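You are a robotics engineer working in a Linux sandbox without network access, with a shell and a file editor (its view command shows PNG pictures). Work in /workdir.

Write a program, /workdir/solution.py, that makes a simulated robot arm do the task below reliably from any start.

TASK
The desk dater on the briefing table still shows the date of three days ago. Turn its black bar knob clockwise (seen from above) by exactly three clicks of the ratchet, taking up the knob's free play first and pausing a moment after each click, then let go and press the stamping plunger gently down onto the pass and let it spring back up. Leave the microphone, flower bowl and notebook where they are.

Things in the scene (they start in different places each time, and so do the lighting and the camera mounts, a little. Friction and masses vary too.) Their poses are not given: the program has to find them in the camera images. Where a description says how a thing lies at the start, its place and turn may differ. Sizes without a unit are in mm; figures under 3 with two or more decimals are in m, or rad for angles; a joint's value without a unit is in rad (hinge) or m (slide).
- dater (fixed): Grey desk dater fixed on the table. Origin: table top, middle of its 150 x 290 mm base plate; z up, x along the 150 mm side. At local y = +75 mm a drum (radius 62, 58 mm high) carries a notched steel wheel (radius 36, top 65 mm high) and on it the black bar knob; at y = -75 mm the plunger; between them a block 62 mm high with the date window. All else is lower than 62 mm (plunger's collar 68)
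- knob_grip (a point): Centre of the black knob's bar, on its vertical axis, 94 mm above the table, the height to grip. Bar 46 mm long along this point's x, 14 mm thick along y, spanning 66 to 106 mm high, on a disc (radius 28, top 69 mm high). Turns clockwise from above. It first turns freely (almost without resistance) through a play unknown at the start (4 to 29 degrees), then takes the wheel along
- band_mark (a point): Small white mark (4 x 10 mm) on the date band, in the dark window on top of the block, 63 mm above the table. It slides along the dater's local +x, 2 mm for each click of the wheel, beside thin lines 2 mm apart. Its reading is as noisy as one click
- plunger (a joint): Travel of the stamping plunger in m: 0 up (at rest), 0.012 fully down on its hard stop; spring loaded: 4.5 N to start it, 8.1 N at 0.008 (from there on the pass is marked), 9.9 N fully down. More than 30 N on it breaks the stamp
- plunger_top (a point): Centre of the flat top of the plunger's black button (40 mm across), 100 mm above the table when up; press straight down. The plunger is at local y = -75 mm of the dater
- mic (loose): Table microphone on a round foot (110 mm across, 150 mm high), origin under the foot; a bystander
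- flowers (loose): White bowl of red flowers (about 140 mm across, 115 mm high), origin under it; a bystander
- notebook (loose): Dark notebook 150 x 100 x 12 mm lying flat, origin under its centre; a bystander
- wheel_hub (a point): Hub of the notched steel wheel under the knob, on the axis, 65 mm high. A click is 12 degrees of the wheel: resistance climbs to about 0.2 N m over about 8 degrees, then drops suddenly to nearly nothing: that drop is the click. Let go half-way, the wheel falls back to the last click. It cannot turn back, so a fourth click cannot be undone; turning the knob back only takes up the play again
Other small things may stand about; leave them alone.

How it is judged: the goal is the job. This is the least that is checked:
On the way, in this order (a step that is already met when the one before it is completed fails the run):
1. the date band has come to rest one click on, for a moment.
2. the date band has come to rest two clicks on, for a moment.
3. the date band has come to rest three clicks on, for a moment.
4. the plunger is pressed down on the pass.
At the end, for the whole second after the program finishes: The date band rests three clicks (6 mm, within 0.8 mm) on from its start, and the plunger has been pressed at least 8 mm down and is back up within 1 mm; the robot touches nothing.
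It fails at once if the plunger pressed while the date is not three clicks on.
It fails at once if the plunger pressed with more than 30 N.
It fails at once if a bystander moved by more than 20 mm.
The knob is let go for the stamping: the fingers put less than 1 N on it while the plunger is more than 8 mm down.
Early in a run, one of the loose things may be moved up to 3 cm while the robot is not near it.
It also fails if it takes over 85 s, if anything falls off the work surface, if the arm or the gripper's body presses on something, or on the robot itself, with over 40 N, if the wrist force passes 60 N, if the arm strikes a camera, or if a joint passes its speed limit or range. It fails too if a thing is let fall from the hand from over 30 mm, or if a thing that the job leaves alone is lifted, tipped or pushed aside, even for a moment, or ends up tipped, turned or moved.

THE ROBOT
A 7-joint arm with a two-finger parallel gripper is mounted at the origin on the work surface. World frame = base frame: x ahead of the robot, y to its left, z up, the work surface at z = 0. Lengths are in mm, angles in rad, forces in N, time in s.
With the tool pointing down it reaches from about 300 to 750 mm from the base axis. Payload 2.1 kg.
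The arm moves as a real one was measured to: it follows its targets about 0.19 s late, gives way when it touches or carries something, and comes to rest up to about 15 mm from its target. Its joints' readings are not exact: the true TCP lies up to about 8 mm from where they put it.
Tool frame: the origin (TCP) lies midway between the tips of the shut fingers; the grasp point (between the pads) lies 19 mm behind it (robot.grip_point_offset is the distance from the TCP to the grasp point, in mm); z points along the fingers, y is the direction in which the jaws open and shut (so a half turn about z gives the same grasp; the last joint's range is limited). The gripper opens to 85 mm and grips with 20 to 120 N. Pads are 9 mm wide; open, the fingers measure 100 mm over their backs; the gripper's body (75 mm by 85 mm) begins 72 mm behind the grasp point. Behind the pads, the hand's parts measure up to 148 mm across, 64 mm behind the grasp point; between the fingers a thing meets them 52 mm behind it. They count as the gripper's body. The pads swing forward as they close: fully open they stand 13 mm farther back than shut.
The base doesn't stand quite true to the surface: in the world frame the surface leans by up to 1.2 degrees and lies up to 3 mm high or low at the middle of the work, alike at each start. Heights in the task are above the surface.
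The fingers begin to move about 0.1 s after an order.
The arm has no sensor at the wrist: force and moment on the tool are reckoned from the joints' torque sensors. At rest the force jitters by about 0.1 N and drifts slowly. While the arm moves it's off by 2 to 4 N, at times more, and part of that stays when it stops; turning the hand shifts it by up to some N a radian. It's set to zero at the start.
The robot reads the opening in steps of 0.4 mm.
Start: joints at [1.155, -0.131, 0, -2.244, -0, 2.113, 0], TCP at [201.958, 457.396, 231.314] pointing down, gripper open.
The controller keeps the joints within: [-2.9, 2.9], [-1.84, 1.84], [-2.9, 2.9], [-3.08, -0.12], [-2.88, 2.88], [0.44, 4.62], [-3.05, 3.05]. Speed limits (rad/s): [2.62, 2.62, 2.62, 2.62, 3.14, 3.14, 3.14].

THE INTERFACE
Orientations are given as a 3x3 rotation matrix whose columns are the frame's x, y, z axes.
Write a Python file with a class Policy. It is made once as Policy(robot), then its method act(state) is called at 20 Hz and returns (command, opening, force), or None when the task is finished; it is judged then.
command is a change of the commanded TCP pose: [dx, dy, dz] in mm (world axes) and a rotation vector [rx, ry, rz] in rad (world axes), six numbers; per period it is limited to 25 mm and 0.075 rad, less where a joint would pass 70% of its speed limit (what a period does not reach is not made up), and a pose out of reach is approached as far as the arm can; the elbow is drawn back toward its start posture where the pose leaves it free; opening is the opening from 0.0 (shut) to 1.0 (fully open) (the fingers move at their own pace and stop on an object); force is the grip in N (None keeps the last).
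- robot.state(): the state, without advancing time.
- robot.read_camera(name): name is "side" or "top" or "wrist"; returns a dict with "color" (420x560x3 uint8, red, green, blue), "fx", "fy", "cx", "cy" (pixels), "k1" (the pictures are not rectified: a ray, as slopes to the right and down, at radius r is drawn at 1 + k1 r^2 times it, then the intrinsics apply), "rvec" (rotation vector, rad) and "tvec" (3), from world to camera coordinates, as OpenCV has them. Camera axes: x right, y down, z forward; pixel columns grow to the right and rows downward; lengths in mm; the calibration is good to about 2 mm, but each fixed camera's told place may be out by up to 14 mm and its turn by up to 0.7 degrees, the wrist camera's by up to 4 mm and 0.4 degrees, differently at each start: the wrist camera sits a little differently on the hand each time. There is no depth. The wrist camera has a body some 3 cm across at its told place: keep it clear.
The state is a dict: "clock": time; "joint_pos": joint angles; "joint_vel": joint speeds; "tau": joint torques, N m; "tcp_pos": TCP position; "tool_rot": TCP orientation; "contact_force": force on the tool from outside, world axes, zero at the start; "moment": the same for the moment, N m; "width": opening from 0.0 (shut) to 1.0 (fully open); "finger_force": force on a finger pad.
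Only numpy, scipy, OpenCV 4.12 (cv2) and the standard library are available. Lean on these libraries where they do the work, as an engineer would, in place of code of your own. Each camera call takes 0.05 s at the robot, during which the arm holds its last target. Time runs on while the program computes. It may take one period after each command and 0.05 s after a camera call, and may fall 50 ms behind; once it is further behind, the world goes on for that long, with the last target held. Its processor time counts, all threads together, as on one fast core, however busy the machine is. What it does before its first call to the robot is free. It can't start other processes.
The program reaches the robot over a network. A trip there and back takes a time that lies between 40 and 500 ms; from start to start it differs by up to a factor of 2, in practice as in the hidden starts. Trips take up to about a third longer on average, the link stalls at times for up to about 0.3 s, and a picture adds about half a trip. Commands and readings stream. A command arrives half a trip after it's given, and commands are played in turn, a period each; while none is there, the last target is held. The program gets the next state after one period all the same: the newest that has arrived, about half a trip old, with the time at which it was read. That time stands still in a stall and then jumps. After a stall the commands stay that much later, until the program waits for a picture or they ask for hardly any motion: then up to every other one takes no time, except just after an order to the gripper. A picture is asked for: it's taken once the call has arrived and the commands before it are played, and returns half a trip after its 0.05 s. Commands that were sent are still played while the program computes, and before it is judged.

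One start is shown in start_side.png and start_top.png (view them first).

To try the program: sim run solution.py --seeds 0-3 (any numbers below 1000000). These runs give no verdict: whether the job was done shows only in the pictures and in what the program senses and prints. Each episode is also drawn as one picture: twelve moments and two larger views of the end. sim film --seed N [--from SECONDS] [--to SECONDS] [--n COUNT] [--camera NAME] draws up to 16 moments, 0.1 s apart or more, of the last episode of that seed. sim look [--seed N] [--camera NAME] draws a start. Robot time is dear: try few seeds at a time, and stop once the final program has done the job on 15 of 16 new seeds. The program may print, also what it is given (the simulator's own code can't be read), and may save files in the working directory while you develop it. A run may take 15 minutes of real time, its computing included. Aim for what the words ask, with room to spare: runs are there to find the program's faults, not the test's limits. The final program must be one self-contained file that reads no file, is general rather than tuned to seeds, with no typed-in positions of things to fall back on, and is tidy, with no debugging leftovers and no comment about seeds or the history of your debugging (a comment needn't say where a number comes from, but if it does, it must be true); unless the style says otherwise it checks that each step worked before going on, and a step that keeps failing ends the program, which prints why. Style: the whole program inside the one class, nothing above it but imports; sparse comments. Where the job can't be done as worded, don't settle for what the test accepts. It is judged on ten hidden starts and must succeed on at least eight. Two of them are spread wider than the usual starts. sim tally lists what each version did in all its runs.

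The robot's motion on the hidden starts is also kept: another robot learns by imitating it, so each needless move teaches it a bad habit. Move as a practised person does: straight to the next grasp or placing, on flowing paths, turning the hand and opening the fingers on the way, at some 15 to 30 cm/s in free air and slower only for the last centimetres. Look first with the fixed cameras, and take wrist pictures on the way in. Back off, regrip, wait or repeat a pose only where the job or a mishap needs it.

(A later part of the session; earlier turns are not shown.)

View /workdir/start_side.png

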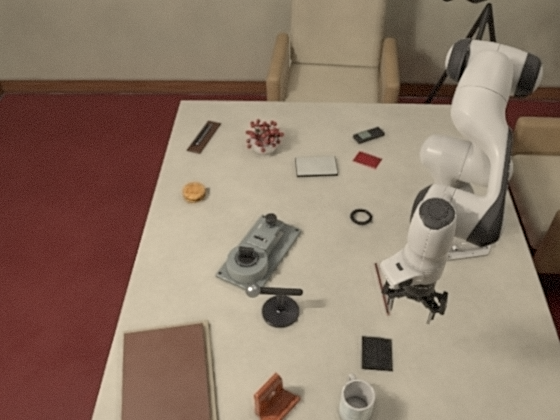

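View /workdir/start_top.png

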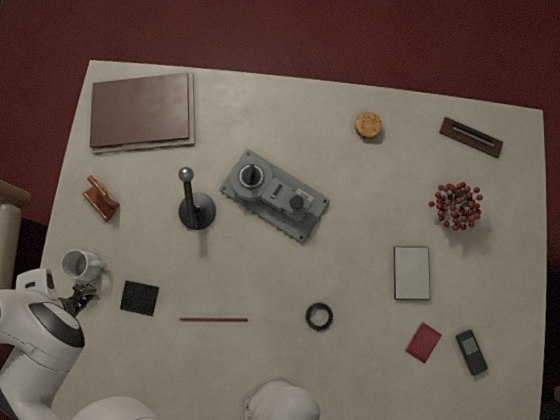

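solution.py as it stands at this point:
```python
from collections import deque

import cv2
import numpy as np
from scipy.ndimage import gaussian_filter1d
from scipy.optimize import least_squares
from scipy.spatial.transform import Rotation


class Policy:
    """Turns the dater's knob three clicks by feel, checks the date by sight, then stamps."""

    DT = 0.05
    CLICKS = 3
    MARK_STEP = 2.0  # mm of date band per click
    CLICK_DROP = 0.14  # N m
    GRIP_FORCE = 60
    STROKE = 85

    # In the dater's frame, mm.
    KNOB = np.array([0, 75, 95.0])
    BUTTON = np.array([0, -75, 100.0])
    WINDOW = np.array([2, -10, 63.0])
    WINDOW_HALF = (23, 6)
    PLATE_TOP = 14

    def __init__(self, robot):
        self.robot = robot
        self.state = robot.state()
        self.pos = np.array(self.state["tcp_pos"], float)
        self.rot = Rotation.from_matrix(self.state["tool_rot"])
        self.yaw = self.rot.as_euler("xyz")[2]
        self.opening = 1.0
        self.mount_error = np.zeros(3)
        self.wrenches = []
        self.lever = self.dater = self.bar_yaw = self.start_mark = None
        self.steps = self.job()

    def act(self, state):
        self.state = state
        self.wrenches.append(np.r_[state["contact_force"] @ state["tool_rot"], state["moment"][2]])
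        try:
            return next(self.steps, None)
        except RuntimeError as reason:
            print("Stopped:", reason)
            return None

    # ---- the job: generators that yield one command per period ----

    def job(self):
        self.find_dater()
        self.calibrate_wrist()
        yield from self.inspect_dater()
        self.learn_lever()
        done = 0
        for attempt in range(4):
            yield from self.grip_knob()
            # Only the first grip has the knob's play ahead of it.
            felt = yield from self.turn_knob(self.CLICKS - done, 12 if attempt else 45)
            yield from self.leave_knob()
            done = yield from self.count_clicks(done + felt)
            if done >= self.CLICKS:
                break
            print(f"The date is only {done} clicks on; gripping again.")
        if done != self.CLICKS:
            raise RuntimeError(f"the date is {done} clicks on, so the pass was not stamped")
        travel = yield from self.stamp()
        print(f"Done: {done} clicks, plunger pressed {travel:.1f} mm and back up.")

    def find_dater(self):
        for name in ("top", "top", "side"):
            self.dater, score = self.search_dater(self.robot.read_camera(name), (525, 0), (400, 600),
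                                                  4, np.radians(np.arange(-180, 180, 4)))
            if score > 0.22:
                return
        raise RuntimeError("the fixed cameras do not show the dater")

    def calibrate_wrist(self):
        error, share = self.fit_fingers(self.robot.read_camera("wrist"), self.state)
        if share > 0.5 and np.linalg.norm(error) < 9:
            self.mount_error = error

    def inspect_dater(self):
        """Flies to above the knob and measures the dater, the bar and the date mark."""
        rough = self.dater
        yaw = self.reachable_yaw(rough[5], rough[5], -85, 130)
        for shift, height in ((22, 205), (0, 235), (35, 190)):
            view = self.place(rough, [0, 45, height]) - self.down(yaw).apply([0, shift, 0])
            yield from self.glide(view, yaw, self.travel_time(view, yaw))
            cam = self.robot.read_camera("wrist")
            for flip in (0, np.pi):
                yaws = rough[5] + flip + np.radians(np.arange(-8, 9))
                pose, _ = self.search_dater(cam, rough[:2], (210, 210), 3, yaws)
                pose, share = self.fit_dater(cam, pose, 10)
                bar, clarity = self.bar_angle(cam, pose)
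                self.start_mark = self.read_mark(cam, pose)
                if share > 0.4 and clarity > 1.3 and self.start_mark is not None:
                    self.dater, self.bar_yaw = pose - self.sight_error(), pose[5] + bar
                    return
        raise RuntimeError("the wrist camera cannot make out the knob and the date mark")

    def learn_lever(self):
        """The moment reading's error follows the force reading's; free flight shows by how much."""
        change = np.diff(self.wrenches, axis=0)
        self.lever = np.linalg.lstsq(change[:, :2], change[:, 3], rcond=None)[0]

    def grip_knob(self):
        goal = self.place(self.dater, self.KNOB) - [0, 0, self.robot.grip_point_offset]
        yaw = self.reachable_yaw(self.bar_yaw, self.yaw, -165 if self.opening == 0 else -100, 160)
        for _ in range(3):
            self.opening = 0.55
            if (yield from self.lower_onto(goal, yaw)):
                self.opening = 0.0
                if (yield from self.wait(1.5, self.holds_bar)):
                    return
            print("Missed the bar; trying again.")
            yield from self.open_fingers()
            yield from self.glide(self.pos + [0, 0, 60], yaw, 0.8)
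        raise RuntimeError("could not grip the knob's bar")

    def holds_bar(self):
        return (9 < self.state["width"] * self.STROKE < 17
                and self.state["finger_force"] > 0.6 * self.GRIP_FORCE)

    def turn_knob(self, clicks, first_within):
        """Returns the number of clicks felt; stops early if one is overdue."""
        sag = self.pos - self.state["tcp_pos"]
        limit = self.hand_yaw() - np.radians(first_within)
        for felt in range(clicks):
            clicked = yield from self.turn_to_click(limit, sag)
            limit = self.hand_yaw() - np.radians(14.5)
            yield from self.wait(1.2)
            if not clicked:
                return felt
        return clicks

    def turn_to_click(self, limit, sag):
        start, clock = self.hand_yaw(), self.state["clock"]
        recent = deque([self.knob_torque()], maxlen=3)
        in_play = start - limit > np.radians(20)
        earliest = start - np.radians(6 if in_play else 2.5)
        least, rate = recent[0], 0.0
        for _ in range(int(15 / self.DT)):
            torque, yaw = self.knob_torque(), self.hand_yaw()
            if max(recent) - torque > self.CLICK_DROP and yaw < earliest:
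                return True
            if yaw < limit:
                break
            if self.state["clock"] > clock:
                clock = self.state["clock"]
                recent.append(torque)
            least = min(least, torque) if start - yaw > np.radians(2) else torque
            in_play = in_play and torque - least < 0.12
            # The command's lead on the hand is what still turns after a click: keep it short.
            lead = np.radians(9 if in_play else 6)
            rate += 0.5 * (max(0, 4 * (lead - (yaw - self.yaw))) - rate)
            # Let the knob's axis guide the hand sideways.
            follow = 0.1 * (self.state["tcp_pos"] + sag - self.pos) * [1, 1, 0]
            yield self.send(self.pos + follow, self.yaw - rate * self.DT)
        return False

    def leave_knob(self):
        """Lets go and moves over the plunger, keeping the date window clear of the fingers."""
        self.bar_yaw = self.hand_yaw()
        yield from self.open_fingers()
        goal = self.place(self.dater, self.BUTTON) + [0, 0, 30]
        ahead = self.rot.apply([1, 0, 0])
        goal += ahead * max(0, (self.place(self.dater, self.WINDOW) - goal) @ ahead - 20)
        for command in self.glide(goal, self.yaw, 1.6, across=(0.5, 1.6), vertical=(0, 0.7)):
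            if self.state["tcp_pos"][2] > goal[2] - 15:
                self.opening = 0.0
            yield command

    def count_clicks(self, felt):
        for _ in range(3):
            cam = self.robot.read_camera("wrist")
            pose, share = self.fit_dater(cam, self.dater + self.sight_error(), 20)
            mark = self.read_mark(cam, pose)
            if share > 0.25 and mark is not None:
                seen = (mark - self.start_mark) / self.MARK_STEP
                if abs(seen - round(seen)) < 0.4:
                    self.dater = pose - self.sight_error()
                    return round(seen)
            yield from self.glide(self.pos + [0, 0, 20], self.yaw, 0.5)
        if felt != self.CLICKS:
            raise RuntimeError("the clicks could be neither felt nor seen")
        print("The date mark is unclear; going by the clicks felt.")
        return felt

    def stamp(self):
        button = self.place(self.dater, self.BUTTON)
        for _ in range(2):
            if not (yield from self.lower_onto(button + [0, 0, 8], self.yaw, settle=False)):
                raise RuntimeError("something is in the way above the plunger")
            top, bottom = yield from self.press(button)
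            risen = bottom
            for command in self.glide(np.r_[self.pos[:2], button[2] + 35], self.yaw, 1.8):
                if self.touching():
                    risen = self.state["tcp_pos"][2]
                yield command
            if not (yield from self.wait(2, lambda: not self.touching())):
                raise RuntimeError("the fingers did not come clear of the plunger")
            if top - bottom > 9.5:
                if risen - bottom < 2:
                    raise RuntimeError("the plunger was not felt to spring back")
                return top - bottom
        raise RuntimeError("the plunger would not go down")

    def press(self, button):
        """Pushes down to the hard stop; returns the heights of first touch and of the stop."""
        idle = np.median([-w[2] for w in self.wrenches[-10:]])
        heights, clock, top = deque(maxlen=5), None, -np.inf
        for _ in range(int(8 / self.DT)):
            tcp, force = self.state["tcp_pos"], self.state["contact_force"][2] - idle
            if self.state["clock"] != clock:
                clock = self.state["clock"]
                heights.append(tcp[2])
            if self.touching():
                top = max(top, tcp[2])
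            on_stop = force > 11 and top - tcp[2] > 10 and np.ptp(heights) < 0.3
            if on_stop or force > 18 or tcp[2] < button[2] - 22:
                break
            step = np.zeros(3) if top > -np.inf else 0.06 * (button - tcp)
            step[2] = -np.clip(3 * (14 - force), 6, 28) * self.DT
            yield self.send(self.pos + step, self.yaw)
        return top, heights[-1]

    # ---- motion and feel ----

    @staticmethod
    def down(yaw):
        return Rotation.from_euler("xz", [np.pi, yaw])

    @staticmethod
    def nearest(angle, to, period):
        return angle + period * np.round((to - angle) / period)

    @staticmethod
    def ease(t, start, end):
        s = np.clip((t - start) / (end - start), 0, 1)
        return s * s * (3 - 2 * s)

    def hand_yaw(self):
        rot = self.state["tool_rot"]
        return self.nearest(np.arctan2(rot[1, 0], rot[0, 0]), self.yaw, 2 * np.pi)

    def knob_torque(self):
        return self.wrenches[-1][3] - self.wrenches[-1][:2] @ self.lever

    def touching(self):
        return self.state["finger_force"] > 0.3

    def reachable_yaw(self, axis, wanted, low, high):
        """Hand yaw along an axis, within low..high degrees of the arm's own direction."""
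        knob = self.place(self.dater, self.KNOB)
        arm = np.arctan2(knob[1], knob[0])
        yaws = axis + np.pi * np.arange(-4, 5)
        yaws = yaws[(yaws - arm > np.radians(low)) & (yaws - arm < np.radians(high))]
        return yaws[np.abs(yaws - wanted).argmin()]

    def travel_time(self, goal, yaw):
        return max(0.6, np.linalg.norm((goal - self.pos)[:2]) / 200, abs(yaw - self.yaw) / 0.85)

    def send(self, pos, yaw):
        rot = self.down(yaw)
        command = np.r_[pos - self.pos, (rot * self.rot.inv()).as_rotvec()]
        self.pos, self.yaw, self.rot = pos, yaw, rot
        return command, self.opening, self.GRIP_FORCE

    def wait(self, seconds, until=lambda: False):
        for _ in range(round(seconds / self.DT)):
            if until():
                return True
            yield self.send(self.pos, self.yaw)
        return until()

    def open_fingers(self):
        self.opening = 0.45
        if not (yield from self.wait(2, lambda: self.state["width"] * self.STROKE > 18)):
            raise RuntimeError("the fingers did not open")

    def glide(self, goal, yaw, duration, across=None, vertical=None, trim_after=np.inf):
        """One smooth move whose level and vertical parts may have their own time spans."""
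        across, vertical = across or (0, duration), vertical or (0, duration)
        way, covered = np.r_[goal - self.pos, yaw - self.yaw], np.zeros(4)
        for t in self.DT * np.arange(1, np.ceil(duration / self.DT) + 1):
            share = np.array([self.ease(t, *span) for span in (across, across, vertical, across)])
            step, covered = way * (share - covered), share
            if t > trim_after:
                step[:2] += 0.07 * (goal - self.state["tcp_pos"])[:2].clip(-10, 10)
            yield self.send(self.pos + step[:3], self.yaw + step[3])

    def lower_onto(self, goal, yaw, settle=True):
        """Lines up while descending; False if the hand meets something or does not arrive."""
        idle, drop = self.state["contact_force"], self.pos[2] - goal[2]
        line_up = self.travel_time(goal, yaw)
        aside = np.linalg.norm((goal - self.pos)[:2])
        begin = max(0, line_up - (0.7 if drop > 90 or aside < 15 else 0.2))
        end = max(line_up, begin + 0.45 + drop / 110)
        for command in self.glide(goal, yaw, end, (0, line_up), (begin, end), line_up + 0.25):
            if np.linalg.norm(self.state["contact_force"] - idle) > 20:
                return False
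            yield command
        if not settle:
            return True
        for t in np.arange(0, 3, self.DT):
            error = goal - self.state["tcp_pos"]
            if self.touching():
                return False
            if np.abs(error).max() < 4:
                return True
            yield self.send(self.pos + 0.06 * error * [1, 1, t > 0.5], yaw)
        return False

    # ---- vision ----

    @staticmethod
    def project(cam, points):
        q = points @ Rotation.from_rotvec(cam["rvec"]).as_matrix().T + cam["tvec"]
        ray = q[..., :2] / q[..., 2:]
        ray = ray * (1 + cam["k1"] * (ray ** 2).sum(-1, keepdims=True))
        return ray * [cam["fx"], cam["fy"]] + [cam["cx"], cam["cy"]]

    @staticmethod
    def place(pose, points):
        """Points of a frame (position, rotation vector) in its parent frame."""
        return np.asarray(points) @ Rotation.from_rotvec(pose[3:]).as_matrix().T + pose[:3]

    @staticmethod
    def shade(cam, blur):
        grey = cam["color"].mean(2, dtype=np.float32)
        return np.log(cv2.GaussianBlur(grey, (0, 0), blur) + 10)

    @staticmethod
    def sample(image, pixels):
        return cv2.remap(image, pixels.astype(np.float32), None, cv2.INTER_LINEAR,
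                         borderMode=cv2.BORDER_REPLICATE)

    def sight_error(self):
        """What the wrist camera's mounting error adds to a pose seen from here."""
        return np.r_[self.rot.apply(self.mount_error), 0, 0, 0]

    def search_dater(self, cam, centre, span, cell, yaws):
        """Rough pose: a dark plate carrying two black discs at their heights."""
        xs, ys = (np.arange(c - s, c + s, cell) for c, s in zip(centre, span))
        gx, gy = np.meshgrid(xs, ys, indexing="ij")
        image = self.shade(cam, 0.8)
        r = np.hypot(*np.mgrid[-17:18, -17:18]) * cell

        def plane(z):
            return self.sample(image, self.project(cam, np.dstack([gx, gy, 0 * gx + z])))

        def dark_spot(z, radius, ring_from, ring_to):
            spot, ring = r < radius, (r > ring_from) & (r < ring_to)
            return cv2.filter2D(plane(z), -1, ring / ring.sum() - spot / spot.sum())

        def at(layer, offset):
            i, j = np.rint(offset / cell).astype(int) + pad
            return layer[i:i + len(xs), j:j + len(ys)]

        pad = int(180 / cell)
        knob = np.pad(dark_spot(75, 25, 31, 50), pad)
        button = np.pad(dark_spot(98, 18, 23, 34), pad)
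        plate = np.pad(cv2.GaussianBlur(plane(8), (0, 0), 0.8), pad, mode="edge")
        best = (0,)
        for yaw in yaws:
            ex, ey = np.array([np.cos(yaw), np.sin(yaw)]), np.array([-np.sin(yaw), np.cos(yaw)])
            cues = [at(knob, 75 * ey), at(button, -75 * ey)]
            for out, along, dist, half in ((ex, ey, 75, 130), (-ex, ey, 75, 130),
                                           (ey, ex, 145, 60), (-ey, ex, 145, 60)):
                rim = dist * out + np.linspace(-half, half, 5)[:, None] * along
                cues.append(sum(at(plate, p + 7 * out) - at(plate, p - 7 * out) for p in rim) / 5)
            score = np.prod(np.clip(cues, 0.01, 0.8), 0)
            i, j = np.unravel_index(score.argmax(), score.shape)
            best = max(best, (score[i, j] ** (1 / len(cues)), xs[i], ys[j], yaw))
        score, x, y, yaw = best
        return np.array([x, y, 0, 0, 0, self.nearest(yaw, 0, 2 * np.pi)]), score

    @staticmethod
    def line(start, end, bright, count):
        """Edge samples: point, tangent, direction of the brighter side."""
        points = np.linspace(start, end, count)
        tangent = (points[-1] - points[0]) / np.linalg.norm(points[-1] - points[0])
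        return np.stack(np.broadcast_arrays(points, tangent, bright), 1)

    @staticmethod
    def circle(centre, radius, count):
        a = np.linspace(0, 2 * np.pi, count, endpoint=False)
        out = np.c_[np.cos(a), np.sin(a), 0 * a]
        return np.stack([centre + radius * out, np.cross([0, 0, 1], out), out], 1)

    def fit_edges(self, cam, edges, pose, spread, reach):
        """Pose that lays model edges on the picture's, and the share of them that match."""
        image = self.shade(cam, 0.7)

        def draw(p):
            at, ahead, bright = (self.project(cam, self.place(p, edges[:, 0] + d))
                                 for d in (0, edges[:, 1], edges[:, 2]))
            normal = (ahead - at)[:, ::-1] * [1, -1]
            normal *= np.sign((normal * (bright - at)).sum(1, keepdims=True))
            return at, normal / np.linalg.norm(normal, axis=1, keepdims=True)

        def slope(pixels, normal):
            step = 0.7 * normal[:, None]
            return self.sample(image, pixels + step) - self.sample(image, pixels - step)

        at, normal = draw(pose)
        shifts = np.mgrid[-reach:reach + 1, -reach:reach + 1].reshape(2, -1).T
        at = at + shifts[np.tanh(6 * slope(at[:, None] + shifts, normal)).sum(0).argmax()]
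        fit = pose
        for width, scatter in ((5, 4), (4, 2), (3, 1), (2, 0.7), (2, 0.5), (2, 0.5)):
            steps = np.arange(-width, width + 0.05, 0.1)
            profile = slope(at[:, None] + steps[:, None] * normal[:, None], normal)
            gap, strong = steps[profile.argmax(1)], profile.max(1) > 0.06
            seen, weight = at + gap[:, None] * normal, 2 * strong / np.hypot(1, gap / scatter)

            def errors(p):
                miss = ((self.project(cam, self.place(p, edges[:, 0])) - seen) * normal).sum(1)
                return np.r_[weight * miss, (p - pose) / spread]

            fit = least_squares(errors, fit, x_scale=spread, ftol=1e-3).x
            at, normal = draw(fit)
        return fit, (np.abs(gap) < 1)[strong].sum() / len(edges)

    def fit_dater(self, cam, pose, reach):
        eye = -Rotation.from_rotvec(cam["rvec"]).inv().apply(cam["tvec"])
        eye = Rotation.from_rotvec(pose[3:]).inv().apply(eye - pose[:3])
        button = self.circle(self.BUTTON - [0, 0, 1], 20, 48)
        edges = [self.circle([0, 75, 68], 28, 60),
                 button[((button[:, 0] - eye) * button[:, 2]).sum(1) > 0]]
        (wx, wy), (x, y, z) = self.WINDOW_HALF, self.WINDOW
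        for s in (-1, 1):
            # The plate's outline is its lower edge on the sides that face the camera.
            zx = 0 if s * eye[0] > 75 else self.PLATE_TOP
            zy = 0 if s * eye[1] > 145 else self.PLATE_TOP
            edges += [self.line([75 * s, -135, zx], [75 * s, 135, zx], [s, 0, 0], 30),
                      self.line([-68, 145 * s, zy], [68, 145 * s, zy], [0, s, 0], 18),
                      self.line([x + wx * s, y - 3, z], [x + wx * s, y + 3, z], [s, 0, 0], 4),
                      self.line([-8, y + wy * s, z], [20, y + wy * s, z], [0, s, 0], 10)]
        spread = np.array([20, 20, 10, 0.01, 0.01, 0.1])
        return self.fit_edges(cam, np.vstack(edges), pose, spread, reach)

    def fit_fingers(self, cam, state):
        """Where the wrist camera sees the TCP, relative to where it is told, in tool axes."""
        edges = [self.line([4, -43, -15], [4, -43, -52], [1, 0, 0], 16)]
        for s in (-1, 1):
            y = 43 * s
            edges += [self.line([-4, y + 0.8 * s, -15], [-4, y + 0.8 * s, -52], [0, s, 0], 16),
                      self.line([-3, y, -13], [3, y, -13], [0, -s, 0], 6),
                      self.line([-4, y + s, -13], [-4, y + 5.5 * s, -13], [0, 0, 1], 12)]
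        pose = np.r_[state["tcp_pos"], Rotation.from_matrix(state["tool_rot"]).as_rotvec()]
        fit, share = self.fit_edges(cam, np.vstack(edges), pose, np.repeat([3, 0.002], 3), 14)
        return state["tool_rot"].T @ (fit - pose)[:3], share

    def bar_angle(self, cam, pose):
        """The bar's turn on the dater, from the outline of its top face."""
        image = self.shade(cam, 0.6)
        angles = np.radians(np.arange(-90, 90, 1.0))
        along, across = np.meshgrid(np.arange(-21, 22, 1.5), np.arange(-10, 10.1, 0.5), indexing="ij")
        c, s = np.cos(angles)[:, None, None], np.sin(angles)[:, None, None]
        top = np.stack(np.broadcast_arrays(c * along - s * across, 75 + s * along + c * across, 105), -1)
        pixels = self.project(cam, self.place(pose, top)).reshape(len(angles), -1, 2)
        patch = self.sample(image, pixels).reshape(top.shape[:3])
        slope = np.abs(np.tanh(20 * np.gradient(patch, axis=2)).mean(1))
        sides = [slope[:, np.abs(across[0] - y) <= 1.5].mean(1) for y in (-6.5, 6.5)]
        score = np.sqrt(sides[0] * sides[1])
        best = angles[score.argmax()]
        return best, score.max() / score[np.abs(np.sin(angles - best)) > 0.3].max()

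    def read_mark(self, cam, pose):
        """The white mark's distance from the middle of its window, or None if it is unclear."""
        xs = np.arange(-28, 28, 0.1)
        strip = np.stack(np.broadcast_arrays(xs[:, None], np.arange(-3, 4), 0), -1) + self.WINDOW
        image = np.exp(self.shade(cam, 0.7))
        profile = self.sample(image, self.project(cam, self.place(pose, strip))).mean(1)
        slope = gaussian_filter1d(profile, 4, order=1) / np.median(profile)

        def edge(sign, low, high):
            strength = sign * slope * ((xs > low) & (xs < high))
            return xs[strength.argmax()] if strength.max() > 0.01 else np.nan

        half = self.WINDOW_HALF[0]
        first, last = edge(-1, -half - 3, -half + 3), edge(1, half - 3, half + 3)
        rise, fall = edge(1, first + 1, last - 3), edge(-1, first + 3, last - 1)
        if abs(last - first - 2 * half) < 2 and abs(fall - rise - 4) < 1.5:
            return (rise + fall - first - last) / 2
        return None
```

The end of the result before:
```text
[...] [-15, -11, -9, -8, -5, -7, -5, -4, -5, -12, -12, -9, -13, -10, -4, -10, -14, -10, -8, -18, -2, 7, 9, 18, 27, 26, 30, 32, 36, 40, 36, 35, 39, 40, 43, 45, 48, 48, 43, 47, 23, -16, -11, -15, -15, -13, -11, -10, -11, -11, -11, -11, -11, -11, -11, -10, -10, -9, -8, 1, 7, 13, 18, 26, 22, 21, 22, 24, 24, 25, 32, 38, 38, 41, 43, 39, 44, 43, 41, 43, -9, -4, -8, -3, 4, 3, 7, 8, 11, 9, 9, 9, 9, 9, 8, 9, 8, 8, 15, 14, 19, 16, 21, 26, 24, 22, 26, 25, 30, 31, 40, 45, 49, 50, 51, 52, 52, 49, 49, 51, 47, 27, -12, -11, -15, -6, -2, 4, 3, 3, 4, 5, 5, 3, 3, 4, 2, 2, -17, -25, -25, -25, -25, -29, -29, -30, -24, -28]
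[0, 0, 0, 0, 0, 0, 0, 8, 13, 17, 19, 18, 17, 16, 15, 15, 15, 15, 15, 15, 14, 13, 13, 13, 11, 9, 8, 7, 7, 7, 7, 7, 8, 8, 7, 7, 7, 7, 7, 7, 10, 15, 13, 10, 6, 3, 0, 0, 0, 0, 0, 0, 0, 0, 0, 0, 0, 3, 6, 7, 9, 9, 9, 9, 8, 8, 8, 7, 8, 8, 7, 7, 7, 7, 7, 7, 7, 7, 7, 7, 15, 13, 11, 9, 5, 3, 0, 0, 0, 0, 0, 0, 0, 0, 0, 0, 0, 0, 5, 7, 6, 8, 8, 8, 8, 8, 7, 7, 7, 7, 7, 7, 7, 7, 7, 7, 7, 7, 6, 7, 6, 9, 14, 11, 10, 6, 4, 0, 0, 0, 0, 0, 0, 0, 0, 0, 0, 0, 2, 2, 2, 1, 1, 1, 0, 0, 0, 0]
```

```bash
cd /workdir; python3 - <<'E'
s=open('solution.py').read()
def rep(a,b):
    global s
    assert s.count(a)==1,a
    s=s.replace(a,b)
rep("""                self.start_mark = self.read_mark(cam, pose)
                if share > 0.4 and clarity > 1.3 and self.start_mark is not None:
                    self.dater, self.bar_yaw = pose - self.sight_error(), pose[5] + bar
                    return
""","""                mark = self.read_mark(cam, pose)
                if share > 0.4 and clarity > 1.3 and mark is not None:
                    self.dater = pose - self.sight_error()
                    self.bar_yaw = self.reachable_yaw(pose[5] + bar, yaw, -100, 160)
                    return mark
""")
rep('and measures the dater, the bar and the date mark."""','and measures dater and bar; returns the date mark\'s place."""')
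rep("        yield from self.inspect_dater()\n","        start_mark = yield from self.inspect_dater()\n")
rep("self.bar_yaw = self.start_mark = None","self.bar_yaw = None")
rep("count_clicks(done + felt)","count_clicks(start_mark, done + felt)");rep("count_clicks(self, felt)","count_clicks(self, start_mark, felt)");rep("mark - self.start_mark","mark - start_mark")
a=s.index("    def grip_knob");b=s.index("    def holds_bar")
s=s[:a]+'''    def grip_knob(self):
        for attempt in range(3):
            if attempt:
                print("Missed the bar; looking again.")
                yield from self.inspect_dater()
            goal = self.place(self.dater, self.KNOB) - [0, 0, self.robot.grip_point_offset]
            self.opening = 0.55
            if (yield from self.lower_onto(goal, self.bar_yaw)):
                self.opening = 0.0
                if (yield from self.wait(2, self.holds_bar)):
                    return
            yield from self.open_fingers()
            yield from self.glide(np.r_[self.pos[:2], goal[2] + 70], self.yaw, 0.8)
        raise RuntimeError("could not grip the knob's bar")

'''+s[b:]
rep("        least, rate = recent[0], 0.0\n","        drop = self.CLICK_DROP + 0.3 * np.linalg.norm(self.lever)\n        least, rate = recent[0], 0.0\n")
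rep("torque > self.CLICK_DROP and","torque > drop and")
open('solution.py','w').write(s)
E
cat solution.py dev/wrap.txt > dev/run.py; cat dev/run.py - > dev/run2.py <<'E'
    n=0;m=0
    def grip_knob(s):
        s.n+=1
        if s.n==1: s.dater=s.dater+np.r_[s.down(s.bar_yaw).apply([0,25,0]),0,0,0]
        yield from super().grip_knob()
    def turn_knob(s,c,w):
        s.m+=1; s.y0=s.hand_yaw()
        r=yield from Base.turn_knob(s,c-(s.m==1),w); return r+(s.m==1)
E
sim run dev/run2.py --seeds 5
cat dev/run.py - > dev/run3.py <<'E'
    def reachable_yaw(s,a,w,lo,hi): return super().reachable_yaw(a,2.4,lo,165)
E
sim run dev/run3.py --seeds 7
```

```text
seed 5: ran (33.42 s, 0.33 s of it while the program computed)
  peaks (forces smoothed over 0.04 s; joint_speed as a share of its limit): {'wrist_N': 17.54, 'joint_speed': 0.22}
  printed:
    Missed the bar; looking again.
    The date is only 2 clicks on; gripping again.
    Done: 3 clicks, plunger pressed 12.3 mm and back up.
    r_665_-48_-16 lever [-0.17  0.12] end 32.0 sc 0.48 | fing [-2.91 -0.74  1.72] 0.93 | sc 0.5 | share 0.82 | bar -3.0 5.11 | mark -15.9 | sc 0.5 | share 0.8 | bar -11.0 3.73 | mark -16.0 | from 0.0 click 22.21 0.37 noise 0.19 | from 25.25 click 33.85 0.38 noise 0.02 | share 0.56 | mark -11.75 | from 0.0 click 10.99 0.44 noise 0.12 | share 0.52 | mark -9.85 | press 3.46 [-1.66 -0.25 -8.85]
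seed 5 drawn, picture: /workdir/pics/film_19_5.png
1 run
seed 7: ran (22.67 s, 0.24 s of it while the program computed)
  peaks (forces smoothed over 0.04 s; joint_speed as a share of its limit): {'wrist_N': 15.1, 'joint_speed': 0.37}
  printed:
    Done: 3 clicks, plunger pressed 11.8 mm and back up.
    r_589_-32_-48 lever [-0.05 -0.05] end 21.3 sc 0.4 | fing [-0.23  1.19 -1.39] 0.96 | sc 0.43 | share 0.85 | bar 12.0 3.63 | mark -16.4 | 
    grip t 6.12 err [0.65 1.36 1.18] | from 0.0 click 19.09 0.52 noise 0.11 | from 21.64 click 30.4 0.46 noise 0.03 | from 33.44 click 42.36 0.46 noise 0.02 | share 0.63 | mark -10.3 | press 3.8 [-0.56  1.5  -8.02]
seed 7 drawn, picture: /workdir/pics/film_20_7.png
1 run
```

```bash
cd /workdir; sed -i 's/12 if attempt else 45/13.5 if attempt else 45/' solution.py; sed -n 45,165p solution.py; sed -n '/# ---- vision/,$p' solution.py | awk 'length>105'; sim run solution.py --seeds 100-105
```

```text
            print("Stopped:", reason)
            return None

    # ---- the job: generators that yield one command per period ----

    def job(self):
        self.find_dater()
        self.calibrate_wrist()
        start_mark = yield from self.inspect_dater()
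        self.learn_lever()
        done = 0
        for attempt in range(4):
            yield from self.grip_knob()
            # Only the first grip has the knob's play ahead of it.
            felt = yield from self.turn_knob(self.CLICKS - done, 13.5 if attempt else 45)
            yield from self.leave_knob()
            done = yield from self.count_clicks(start_mark, done + felt)
            if done >= self.CLICKS:
                break
            print(f"The date is only {done} clicks on; gripping again.")
        if done != self.CLICKS:
            raise RuntimeError(f"the date is {done} clicks on, so the pass was not stamped")
        travel = yield from self.stamp()
        print(f"Done: {done} clicks, plunger pressed {travel:.1f} mm and back up.")

    def find_dater(self):
        for name in ("top", "top", "side"):
            self.dater, score = self.search_dater(self.robot.read_camera(name), (525, 0), (400, 600),
                                                  4, np.radians(np.arange(-180, 180, 4)))
            if score > 0.22:
                return
        raise RuntimeError("the fixed cameras do not show the dater")

    def calibrate_wrist(self):
        error, share = self.fit_fingers(self.robot.read_camera("wrist"), self.state)
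        if share > 0.5 and np.linalg.norm(error) < 9:
            self.mount_error = error

    def inspect_dater(self):
        """Flies to above the knob and measures dater and bar; returns the date mark's place."""
        rough = self.dater
        yaw = self.reachable_yaw(rough[5], rough[5], -85, 130)
        for shift, height in ((22, 205), (0, 235), (35, 190)):
            view = self.place(rough, [0, 45, height]) - self.down(yaw).apply([0, shift, 0])
            yield from self.glide(view, yaw, self.travel_time(view, yaw))
            cam = self.robot.read_camera("wrist")
            for flip in (0, np.pi):
                yaws = rough[5] + flip + np.radians(np.arange(-8, 9))
                pose, _ = self.search_dater(cam, rough[:2], (210, 210), 3, yaws)
                pose, share = self.fit_dater(cam, pose, 10)
                bar, clarity = self.bar_angle(cam, pose)
                mark = self.read_mark(cam, pose)
                if share > 0.4 and clarity > 1.3 and mark is not None:
                    self.dater = pose - self.sight_error()
                    self.bar_yaw = self.reachable_yaw(pose[5] + bar, yaw, -100, 160)
                    return mark
        raise RuntimeError("the wrist camera cannot make out the knob and the date mark")

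    def learn_lever(self):
        """The moment reading's error follows the force reading's; free flight shows by how much."""
        change = np.diff(self.wrenches, axis=0)
        self.lever = np.linalg.lstsq(change[:, :2], change[:, 3], rcond=None)[0]

    def grip_knob(self):
        for attempt in range(3):
            if attempt:
                print("Missed the bar; looking again.")
                yield from self.inspect_dater()
            goal = self.place(self.dater, self.KNOB) - [0, 0, self.robot.grip_point_offset]
            self.opening = 0.55
            if (yield from self.lower_onto(goal, self.bar_yaw)):
                self.opening = 0.0
                if (yield from self.wait(2, self.holds_bar)):
                    return
            yield from self.open_fingers()
            yield from self.glide(np.r_[self.pos[:2], goal[2] + 70], self.yaw, 0.8)
        raise RuntimeError("could not grip the knob's bar")

    def holds_bar(self):
        return (9 < self.state["width"] * self.STROKE < 17
                and self.state["finger_force"] > 0.6 * self.GRIP_FORCE)

    def turn_knob(self, clicks, first_within):
        """Returns the number of clicks felt; stops early if one is overdue."""
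        sag = self.pos - self.state["tcp_pos"]
        limit = self.hand_yaw() - np.radians(first_within)
        for felt in range(clicks):
            clicked = yield from self.turn_to_click(limit, sag)
            limit = self.hand_yaw() - np.radians(14.5)
            yield from self.wait(1.2)
            if not clicked:
                return felt
        return clicks

    def turn_to_click(self, limit, sag):
        start, clock = self.hand_yaw(), self.state["clock"]
        recent = deque([self.knob_torque()], maxlen=3)
        in_play = start - limit > np.radians(20)
        earliest = start - np.radians(6 if in_play else 2.5)
        drop = self.CLICK_DROP + 0.3 * np.linalg.norm(self.lever)
        least, rate = recent[0], 0.0
        for _ in range(int(15 / self.DT)):
            torque, yaw = self.knob_torque(), self.hand_yaw()
            if max(recent) - torque > drop and yaw < earliest:
                return True
            if yaw < limit:
                break
            if self.state["clock"] > clock:
                clock = self.state["clock"]
                recent.append(torque)
            least = min(least, torque) if start - yaw > np.radians(2) else torque
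            in_play = in_play and torque - least < 0.12
            # The command's lead on the hand is what still turns after a click: keep it short.
            lead = np.radians(9 if in_play else 6)
            rate += 0.5 * (max(0, 4 * (lead - (yaw - self.yaw))) - rate)
            # Let the knob's axis guide the hand sideways.
            follow = 0.1 * (self.state["tcp_pos"] + sag - self.pos) * [1, 1, 0]
            yield self.send(self.pos + follow, self.yaw - rate * self.DT)
        return False

    def leave_knob(self):
seed 100: ran (22.86 s, 0.13 s of it while the program computed)
  peaks (forces smoothed over 0.04 s; joint_speed as a share of its limit): {'wrist_N': 15.7, 'joint_speed': 0.38}
  printed:
    Done: 3 clicks, plunger pressed 11.3 mm and back up.
seed 101: ran (23.76 s, 0.11 s of it while the program computed)
  peaks (forces smoothed over 0.04 s; joint_speed as a share of its limit): {'wrist_N': 16.26, 'joint_speed': 0.34}
  printed:
    Done: 3 clicks, plunger pressed 12.2 mm and back up.
seed 102: ran (24.94 s, 0.11 s of it while the program computed)
  peaks (forces smoothed over 0.04 s; joint_speed as a share of its limit): {'wrist_N': 15.7, 'joint_speed': 0.35}
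  printed:
    Done: 3 clicks, plunger pressed 12.1 mm and back up.
seed 103: ran (26.22 s, 0.13 s of it while the program computed)
  peaks (forces smoothed over 0.04 s; joint_speed as a share of its limit): {'wrist_N': 14.51, 'joint_speed': 0.17}
  printed:
    Done: 3 clicks, plunger pressed 12.0 mm and back up.
seed 104: ran (22.08 s, 0.09 s of it while the program computed)
  peaks (forces smoothed over 0.04 s; joint_speed as a share of its limit): {'wrist_N': 14.16, 'joint_speed': 0.35}
  printed:
    Done: 3 clicks, plunger pressed 11.9 mm and back up.
seed 105: ran (25.42 s, 0.12 s of it while the program computed)
  peaks (forces smoothed over 0.04 s; joint_speed as a share of its limit): {'wrist_N': 13.66, 'joint_speed': 0.34}
  printed:
    Done: 3 clicks, plunger pressed 11.9 mm and back up.
seed 100 drawn, picture: /workdir/pics/film_26_100.png
seed 101 drawn, picture: /workdir/pics/film_26_101.png
seed 102 drawn, picture: /workdir/pics/film_26_102.png
seed 103 drawn, picture: /workdir/pics/film_26_103.png
seed 104 drawn, picture: /workdir/pics/film_26_104.png
seed 105 drawn, picture: /workdir/pics/film_26_105.png
6 run
```

```bash
cd /workdir; sim run solution.py --seeds 106-110; sim run solution.py --seeds 111-115; sim tally; python3 - <<'E'
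import cv2,glob,numpy as np
F=[cv2.imread(f) for s in range(100,116) for f in glob.glob(f'pics/film_*_{s}.png')];print(len(F))
for n,fn in (('w',lambda f:cv2.resize(f[675:,:600],(480,360),interpolation=3)),('s',lambda f:np.hstack([f[:225,30:280],f[450:675,930:1180]]))):
    I=[fn(f) for f in F];cv2.imwrite(f'pics/end_{n}.png',np.vstack([np.hstack(I[i:i+4]) for i in range(0,16,4)]))
E
```

View /workdir/pics/end_w.png

View /workdir/pics/end_s.png

```text
seed 106: ran (24.12 s, 0.12 s of it while the program computed)
  peaks (forces smoothed over 0.04 s; joint_speed as a share of its limit): {'wrist_N': 16.4, 'joint_speed': 0.18}
  printed:
    Done: 3 clicks, plunger pressed 11.8 mm and back up.
seed 107: ran (23.88 s, 0.12 s of it while the program computed)
  peaks (forces smoothed over 0.04 s; joint_speed as a share of its limit): {'wrist_N': 15.77, 'joint_speed': 0.16}
  printed:
    Done: 3 clicks, plunger pressed 12.3 mm and back up.
seed 108: ran (22.56 s, 0.1 s of it while the program computed)
  peaks (forces smoothed over 0.04 s; joint_speed as a share of its limit): {'wrist_N': 14.96, 'joint_speed': 0.16}
  printed:
    Done: 3 clicks, plunger pressed 11.8 mm and back up.
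seed 109: ran (24.81 s, 0.12 s of it while the program computed)
  peaks (forces smoothed over 0.04 s; joint_speed as a share of its limit): {'wrist_N': 14.5, 'joint_speed': 0.2}
  printed:
    Done: 3 clicks, plunger pressed 12.4 mm and back up.
seed 110: ran (21.72 s, 0.11 s of it while the program computed)
  peaks (forces smoothed over 0.04 s; joint_speed as a share of its limit): {'wrist_N': 15.32, 'joint_speed': 0.14}
  printed:
    Done: 3 clicks, plunger pressed 11.5 mm and back up.
seed 106 drawn, picture: /workdir/pics/film_31_106.png
seed 107 drawn, picture: /workdir/pics/film_31_107.png
seed 108 drawn, picture: /workdir/pics/film_31_108.png
seed 109 drawn, picture: /workdir/pics/film_31_109.png
seed 110 drawn, picture: /workdir/pics/film_31_110.png
5 run
seed 111: ran (24.55 s, 0.12 s of it while the program computed)
  peaks (forces smoothed over 0.04 s; joint_speed as a share of its limit): {'wrist_N': 14.56, 'joint_speed': 0.28}
  printed:
    Done: 3 clicks, plunger pressed 11.8 mm and back up.
seed 112: ran (22.81 s, 0.12 s of it while the program computed)
  peaks (forces smoothed over 0.04 s; joint_speed as a share of its limit): {'wrist_N': 17.06, 'joint_speed': 0.33}
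  printed:
    Done: 3 clicks, plunger pressed 11.8 mm and back up.
seed 113: ran (22.13 s, 0.14 s of it while the program computed)
  peaks (forces smoothed over 0.04 s; joint_speed as a share of its limit): {'wrist_N': 14.01, 'joint_speed': 0.3}
  printed:
    Done: 3 clicks, plunger pressed 11.5 mm and back up.
seed 114: ran (22.92 s, 0.12 s of it while the program computed)
  peaks (forces smoothed over 0.04 s; joint_speed as a share of its limit): {'wrist_N': 15.36, 'joint_speed': 0.17}
  printed:
    Done: 3 clicks, plunger pressed 11.4 mm and back up.
seed 115: ran (24.29 s, 0.18 s of it while the program computed)
  peaks (forces smoothed over 0.04 s; joint_speed as a share of its limit): {'wrist_N': 13.36, 'joint_speed': 0.27}
  printed:
    Done: 3 clicks, plunger pressed 12.1 mm and back up.
seed 111 drawn, picture: /workdir/pics/film_36_111.png
seed 112 drawn, picture: /workdir/pics/film_36_112.png
seed 113 drawn, picture: /workdir/pics/film_36_113.png
seed 114 drawn, picture: /workdir/pics/film_36_114.png
seed 115 drawn, picture: /workdir/pics/film_36_115.png
5 run
version 1, dev/cap.py: 8 runs, on seeds 0-7; peak wrist force 0 N, highest fall 0 mm, largest shift of a thing to be left alone 0 mm
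version 2, dev/base.py: 4 runs, on seeds 0-1,6-7; peak wrist force 2 N, highest fall 0 mm, largest shift of a thing to be left alone 0 mm
version 3, dev/p2.py: 2 runs, on seeds 0-1; peak wrist force 18 N, highest fall 0 mm, largest shift of a thing to be left alone 0 mm
version 4, dev/run.py: 3 runs, on seeds 2-3,6; peak wrist force 19 N, highest fall 0 mm, largest shift of a thing to be left alone 0 mm
version 5, dev/run2.py: 1 runs, on seeds 7; peak wrist force 14 N, highest fall 0 mm, largest shift of a thing to be left alone 0 mm
version 6, dev/run2.py: 1 runs, on seeds 5; peak wrist force 18 N, highest fall 0 mm, largest shift of a thing to be left alone 0 mm
version 7, dev/run3.py: 1 runs, on seeds 7; peak wrist force 15 N, highest fall 0 mm, largest shift of a thing to be left alone 0 mm
version 8, solution.py as it stands: 16 runs, on seeds 100-115; peak wrist force 17 N, highest fall 0 mm, largest shift of a thing to be left alone 0 mm
16
```

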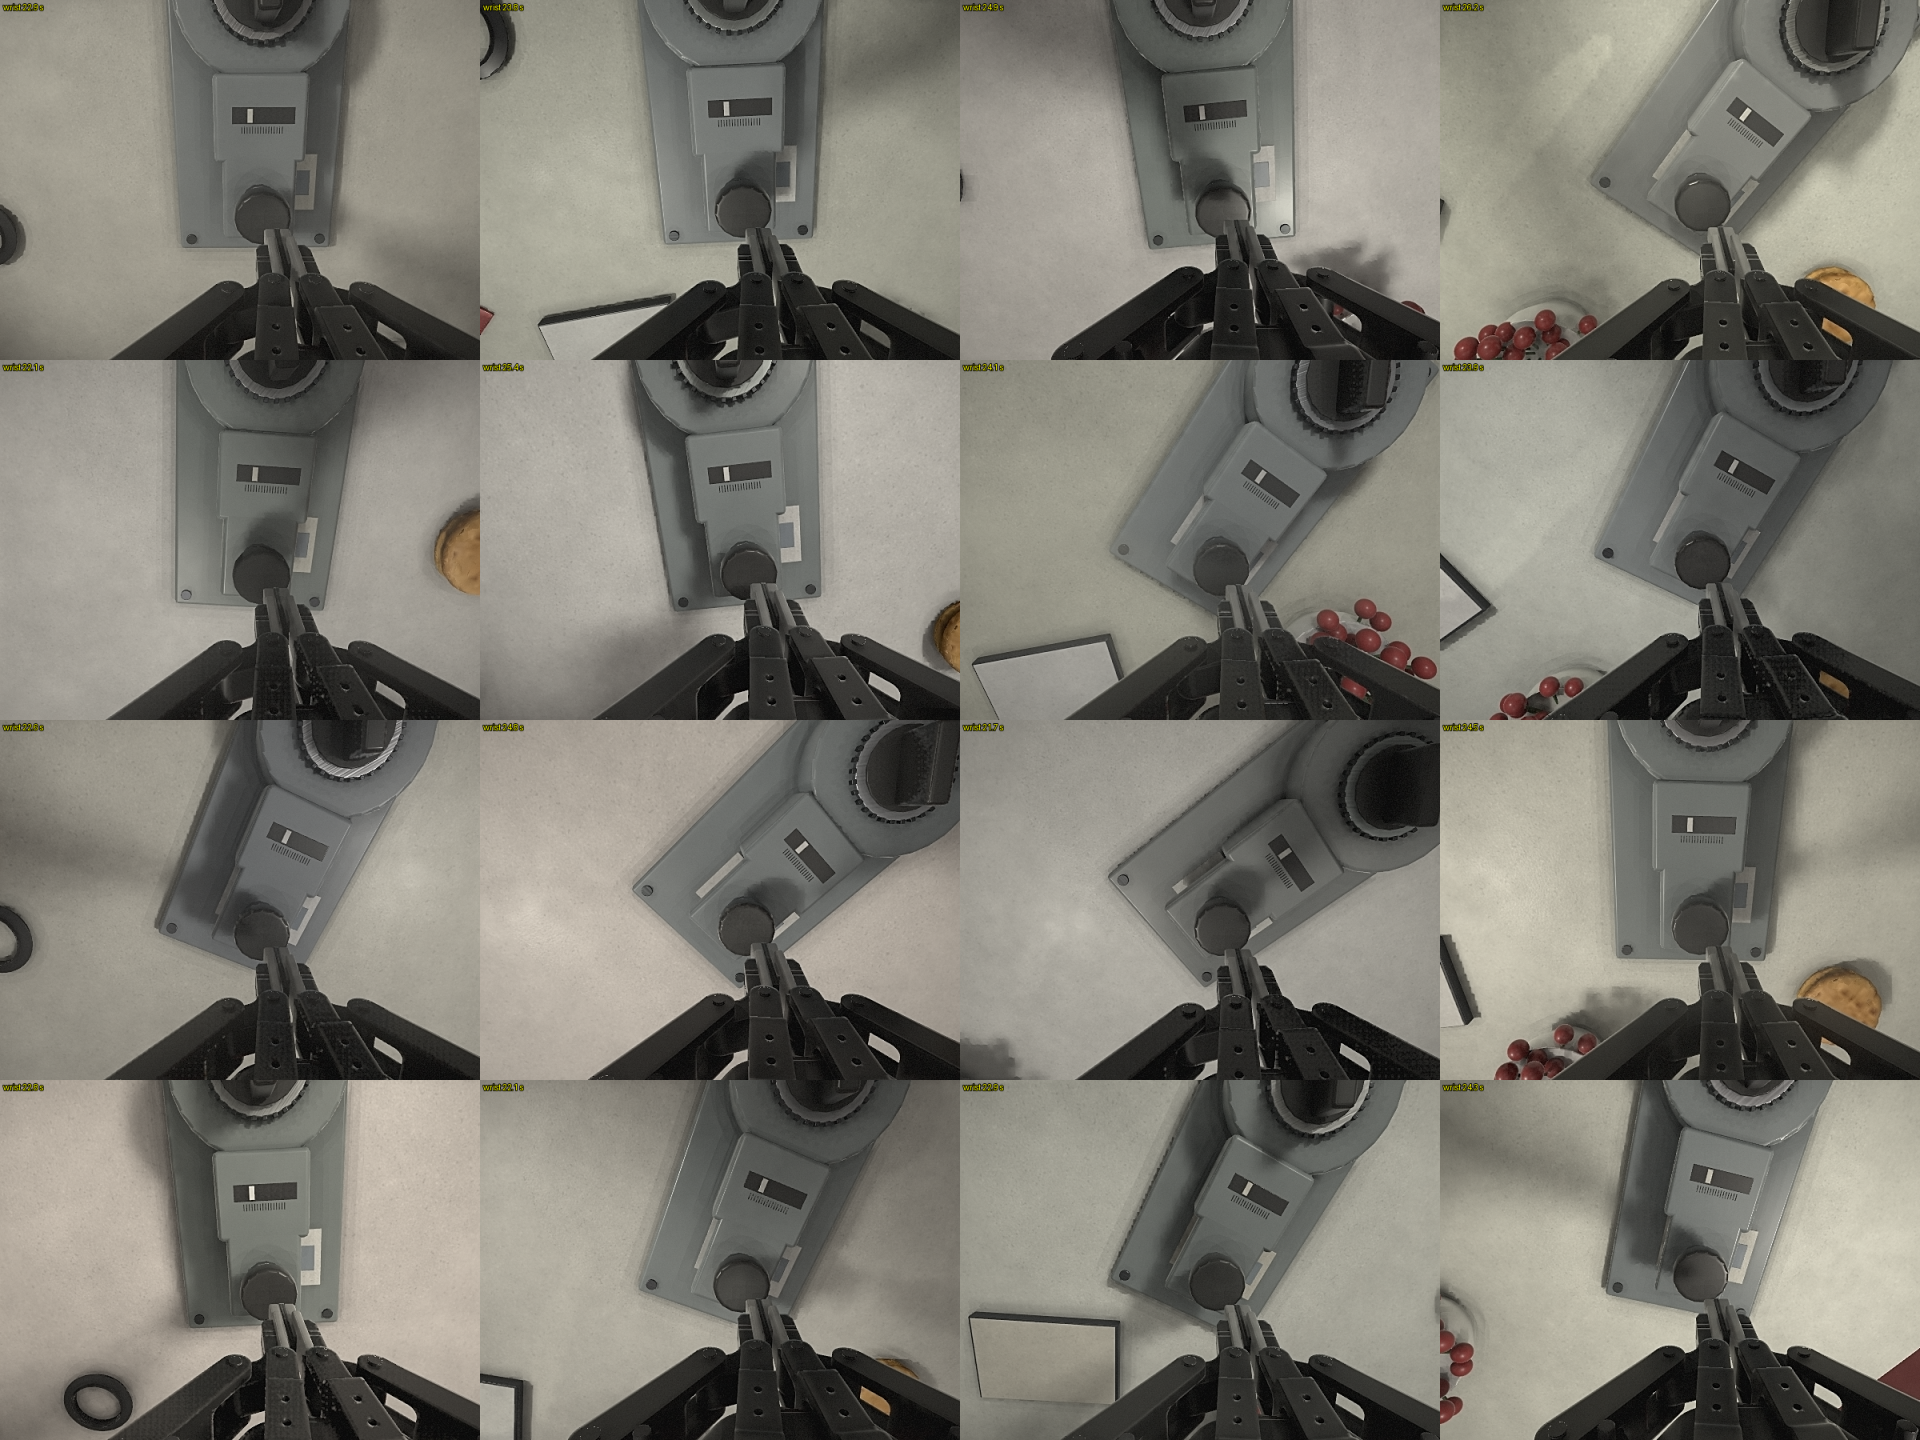

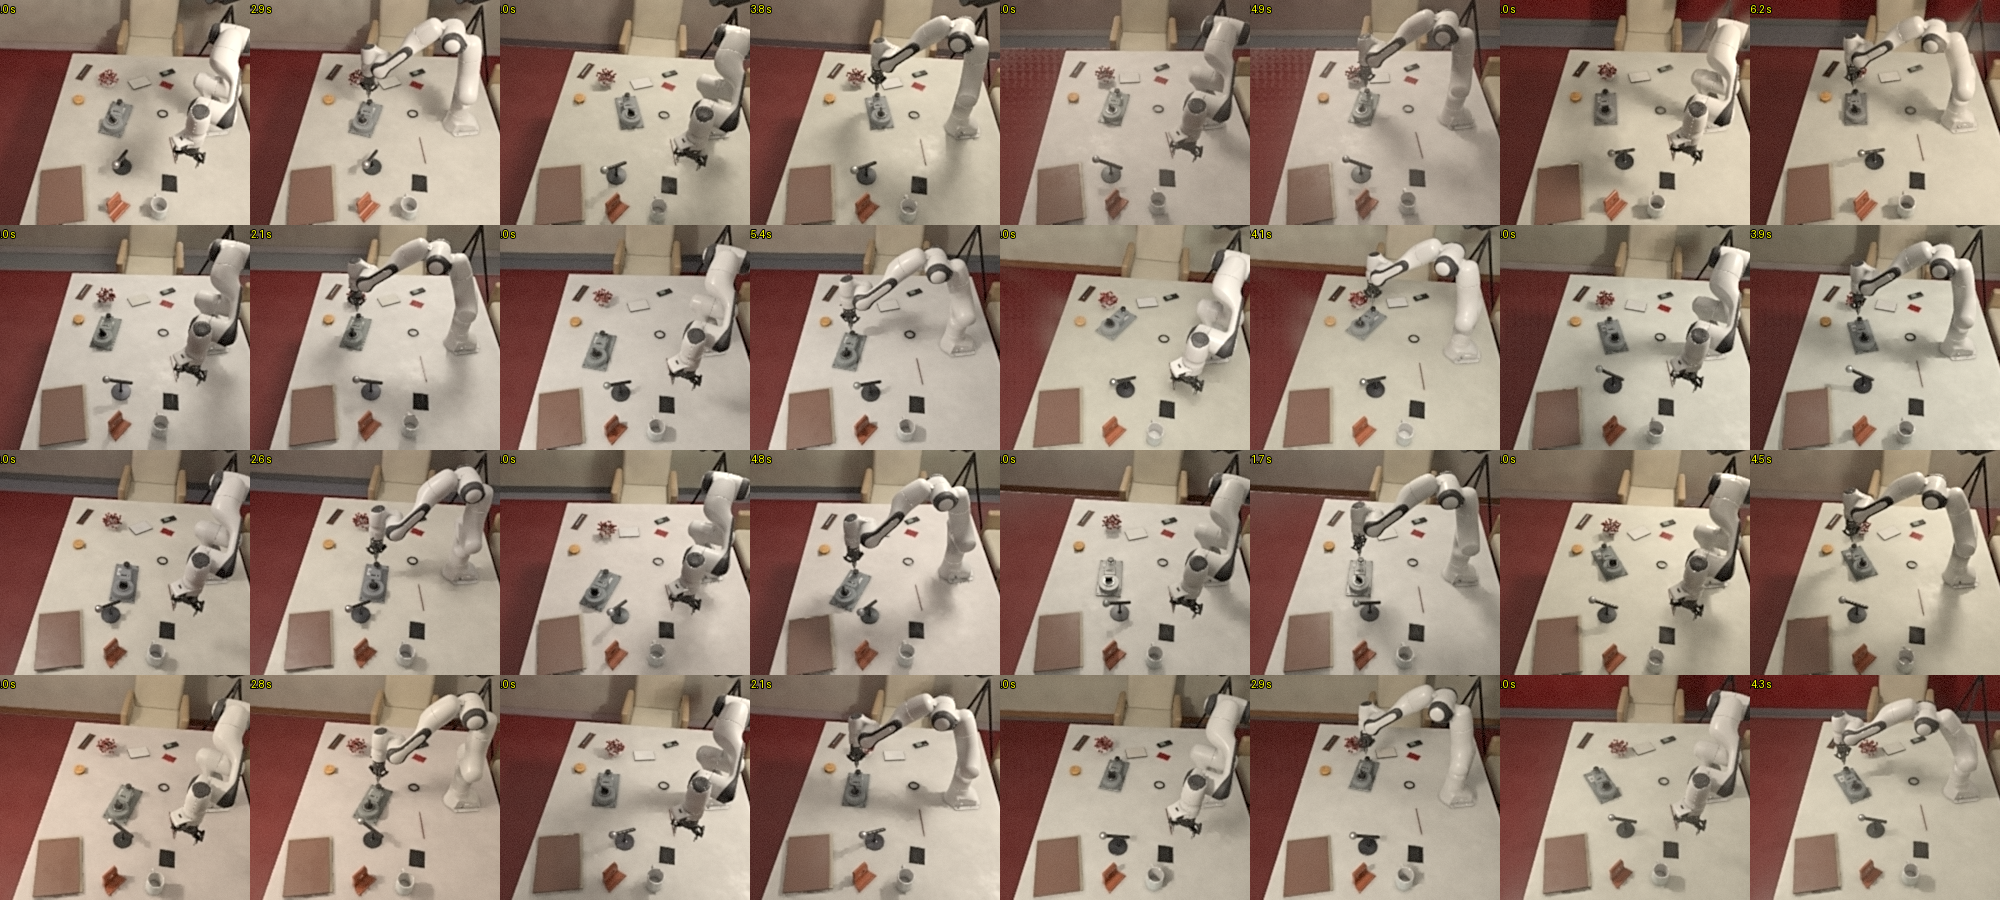

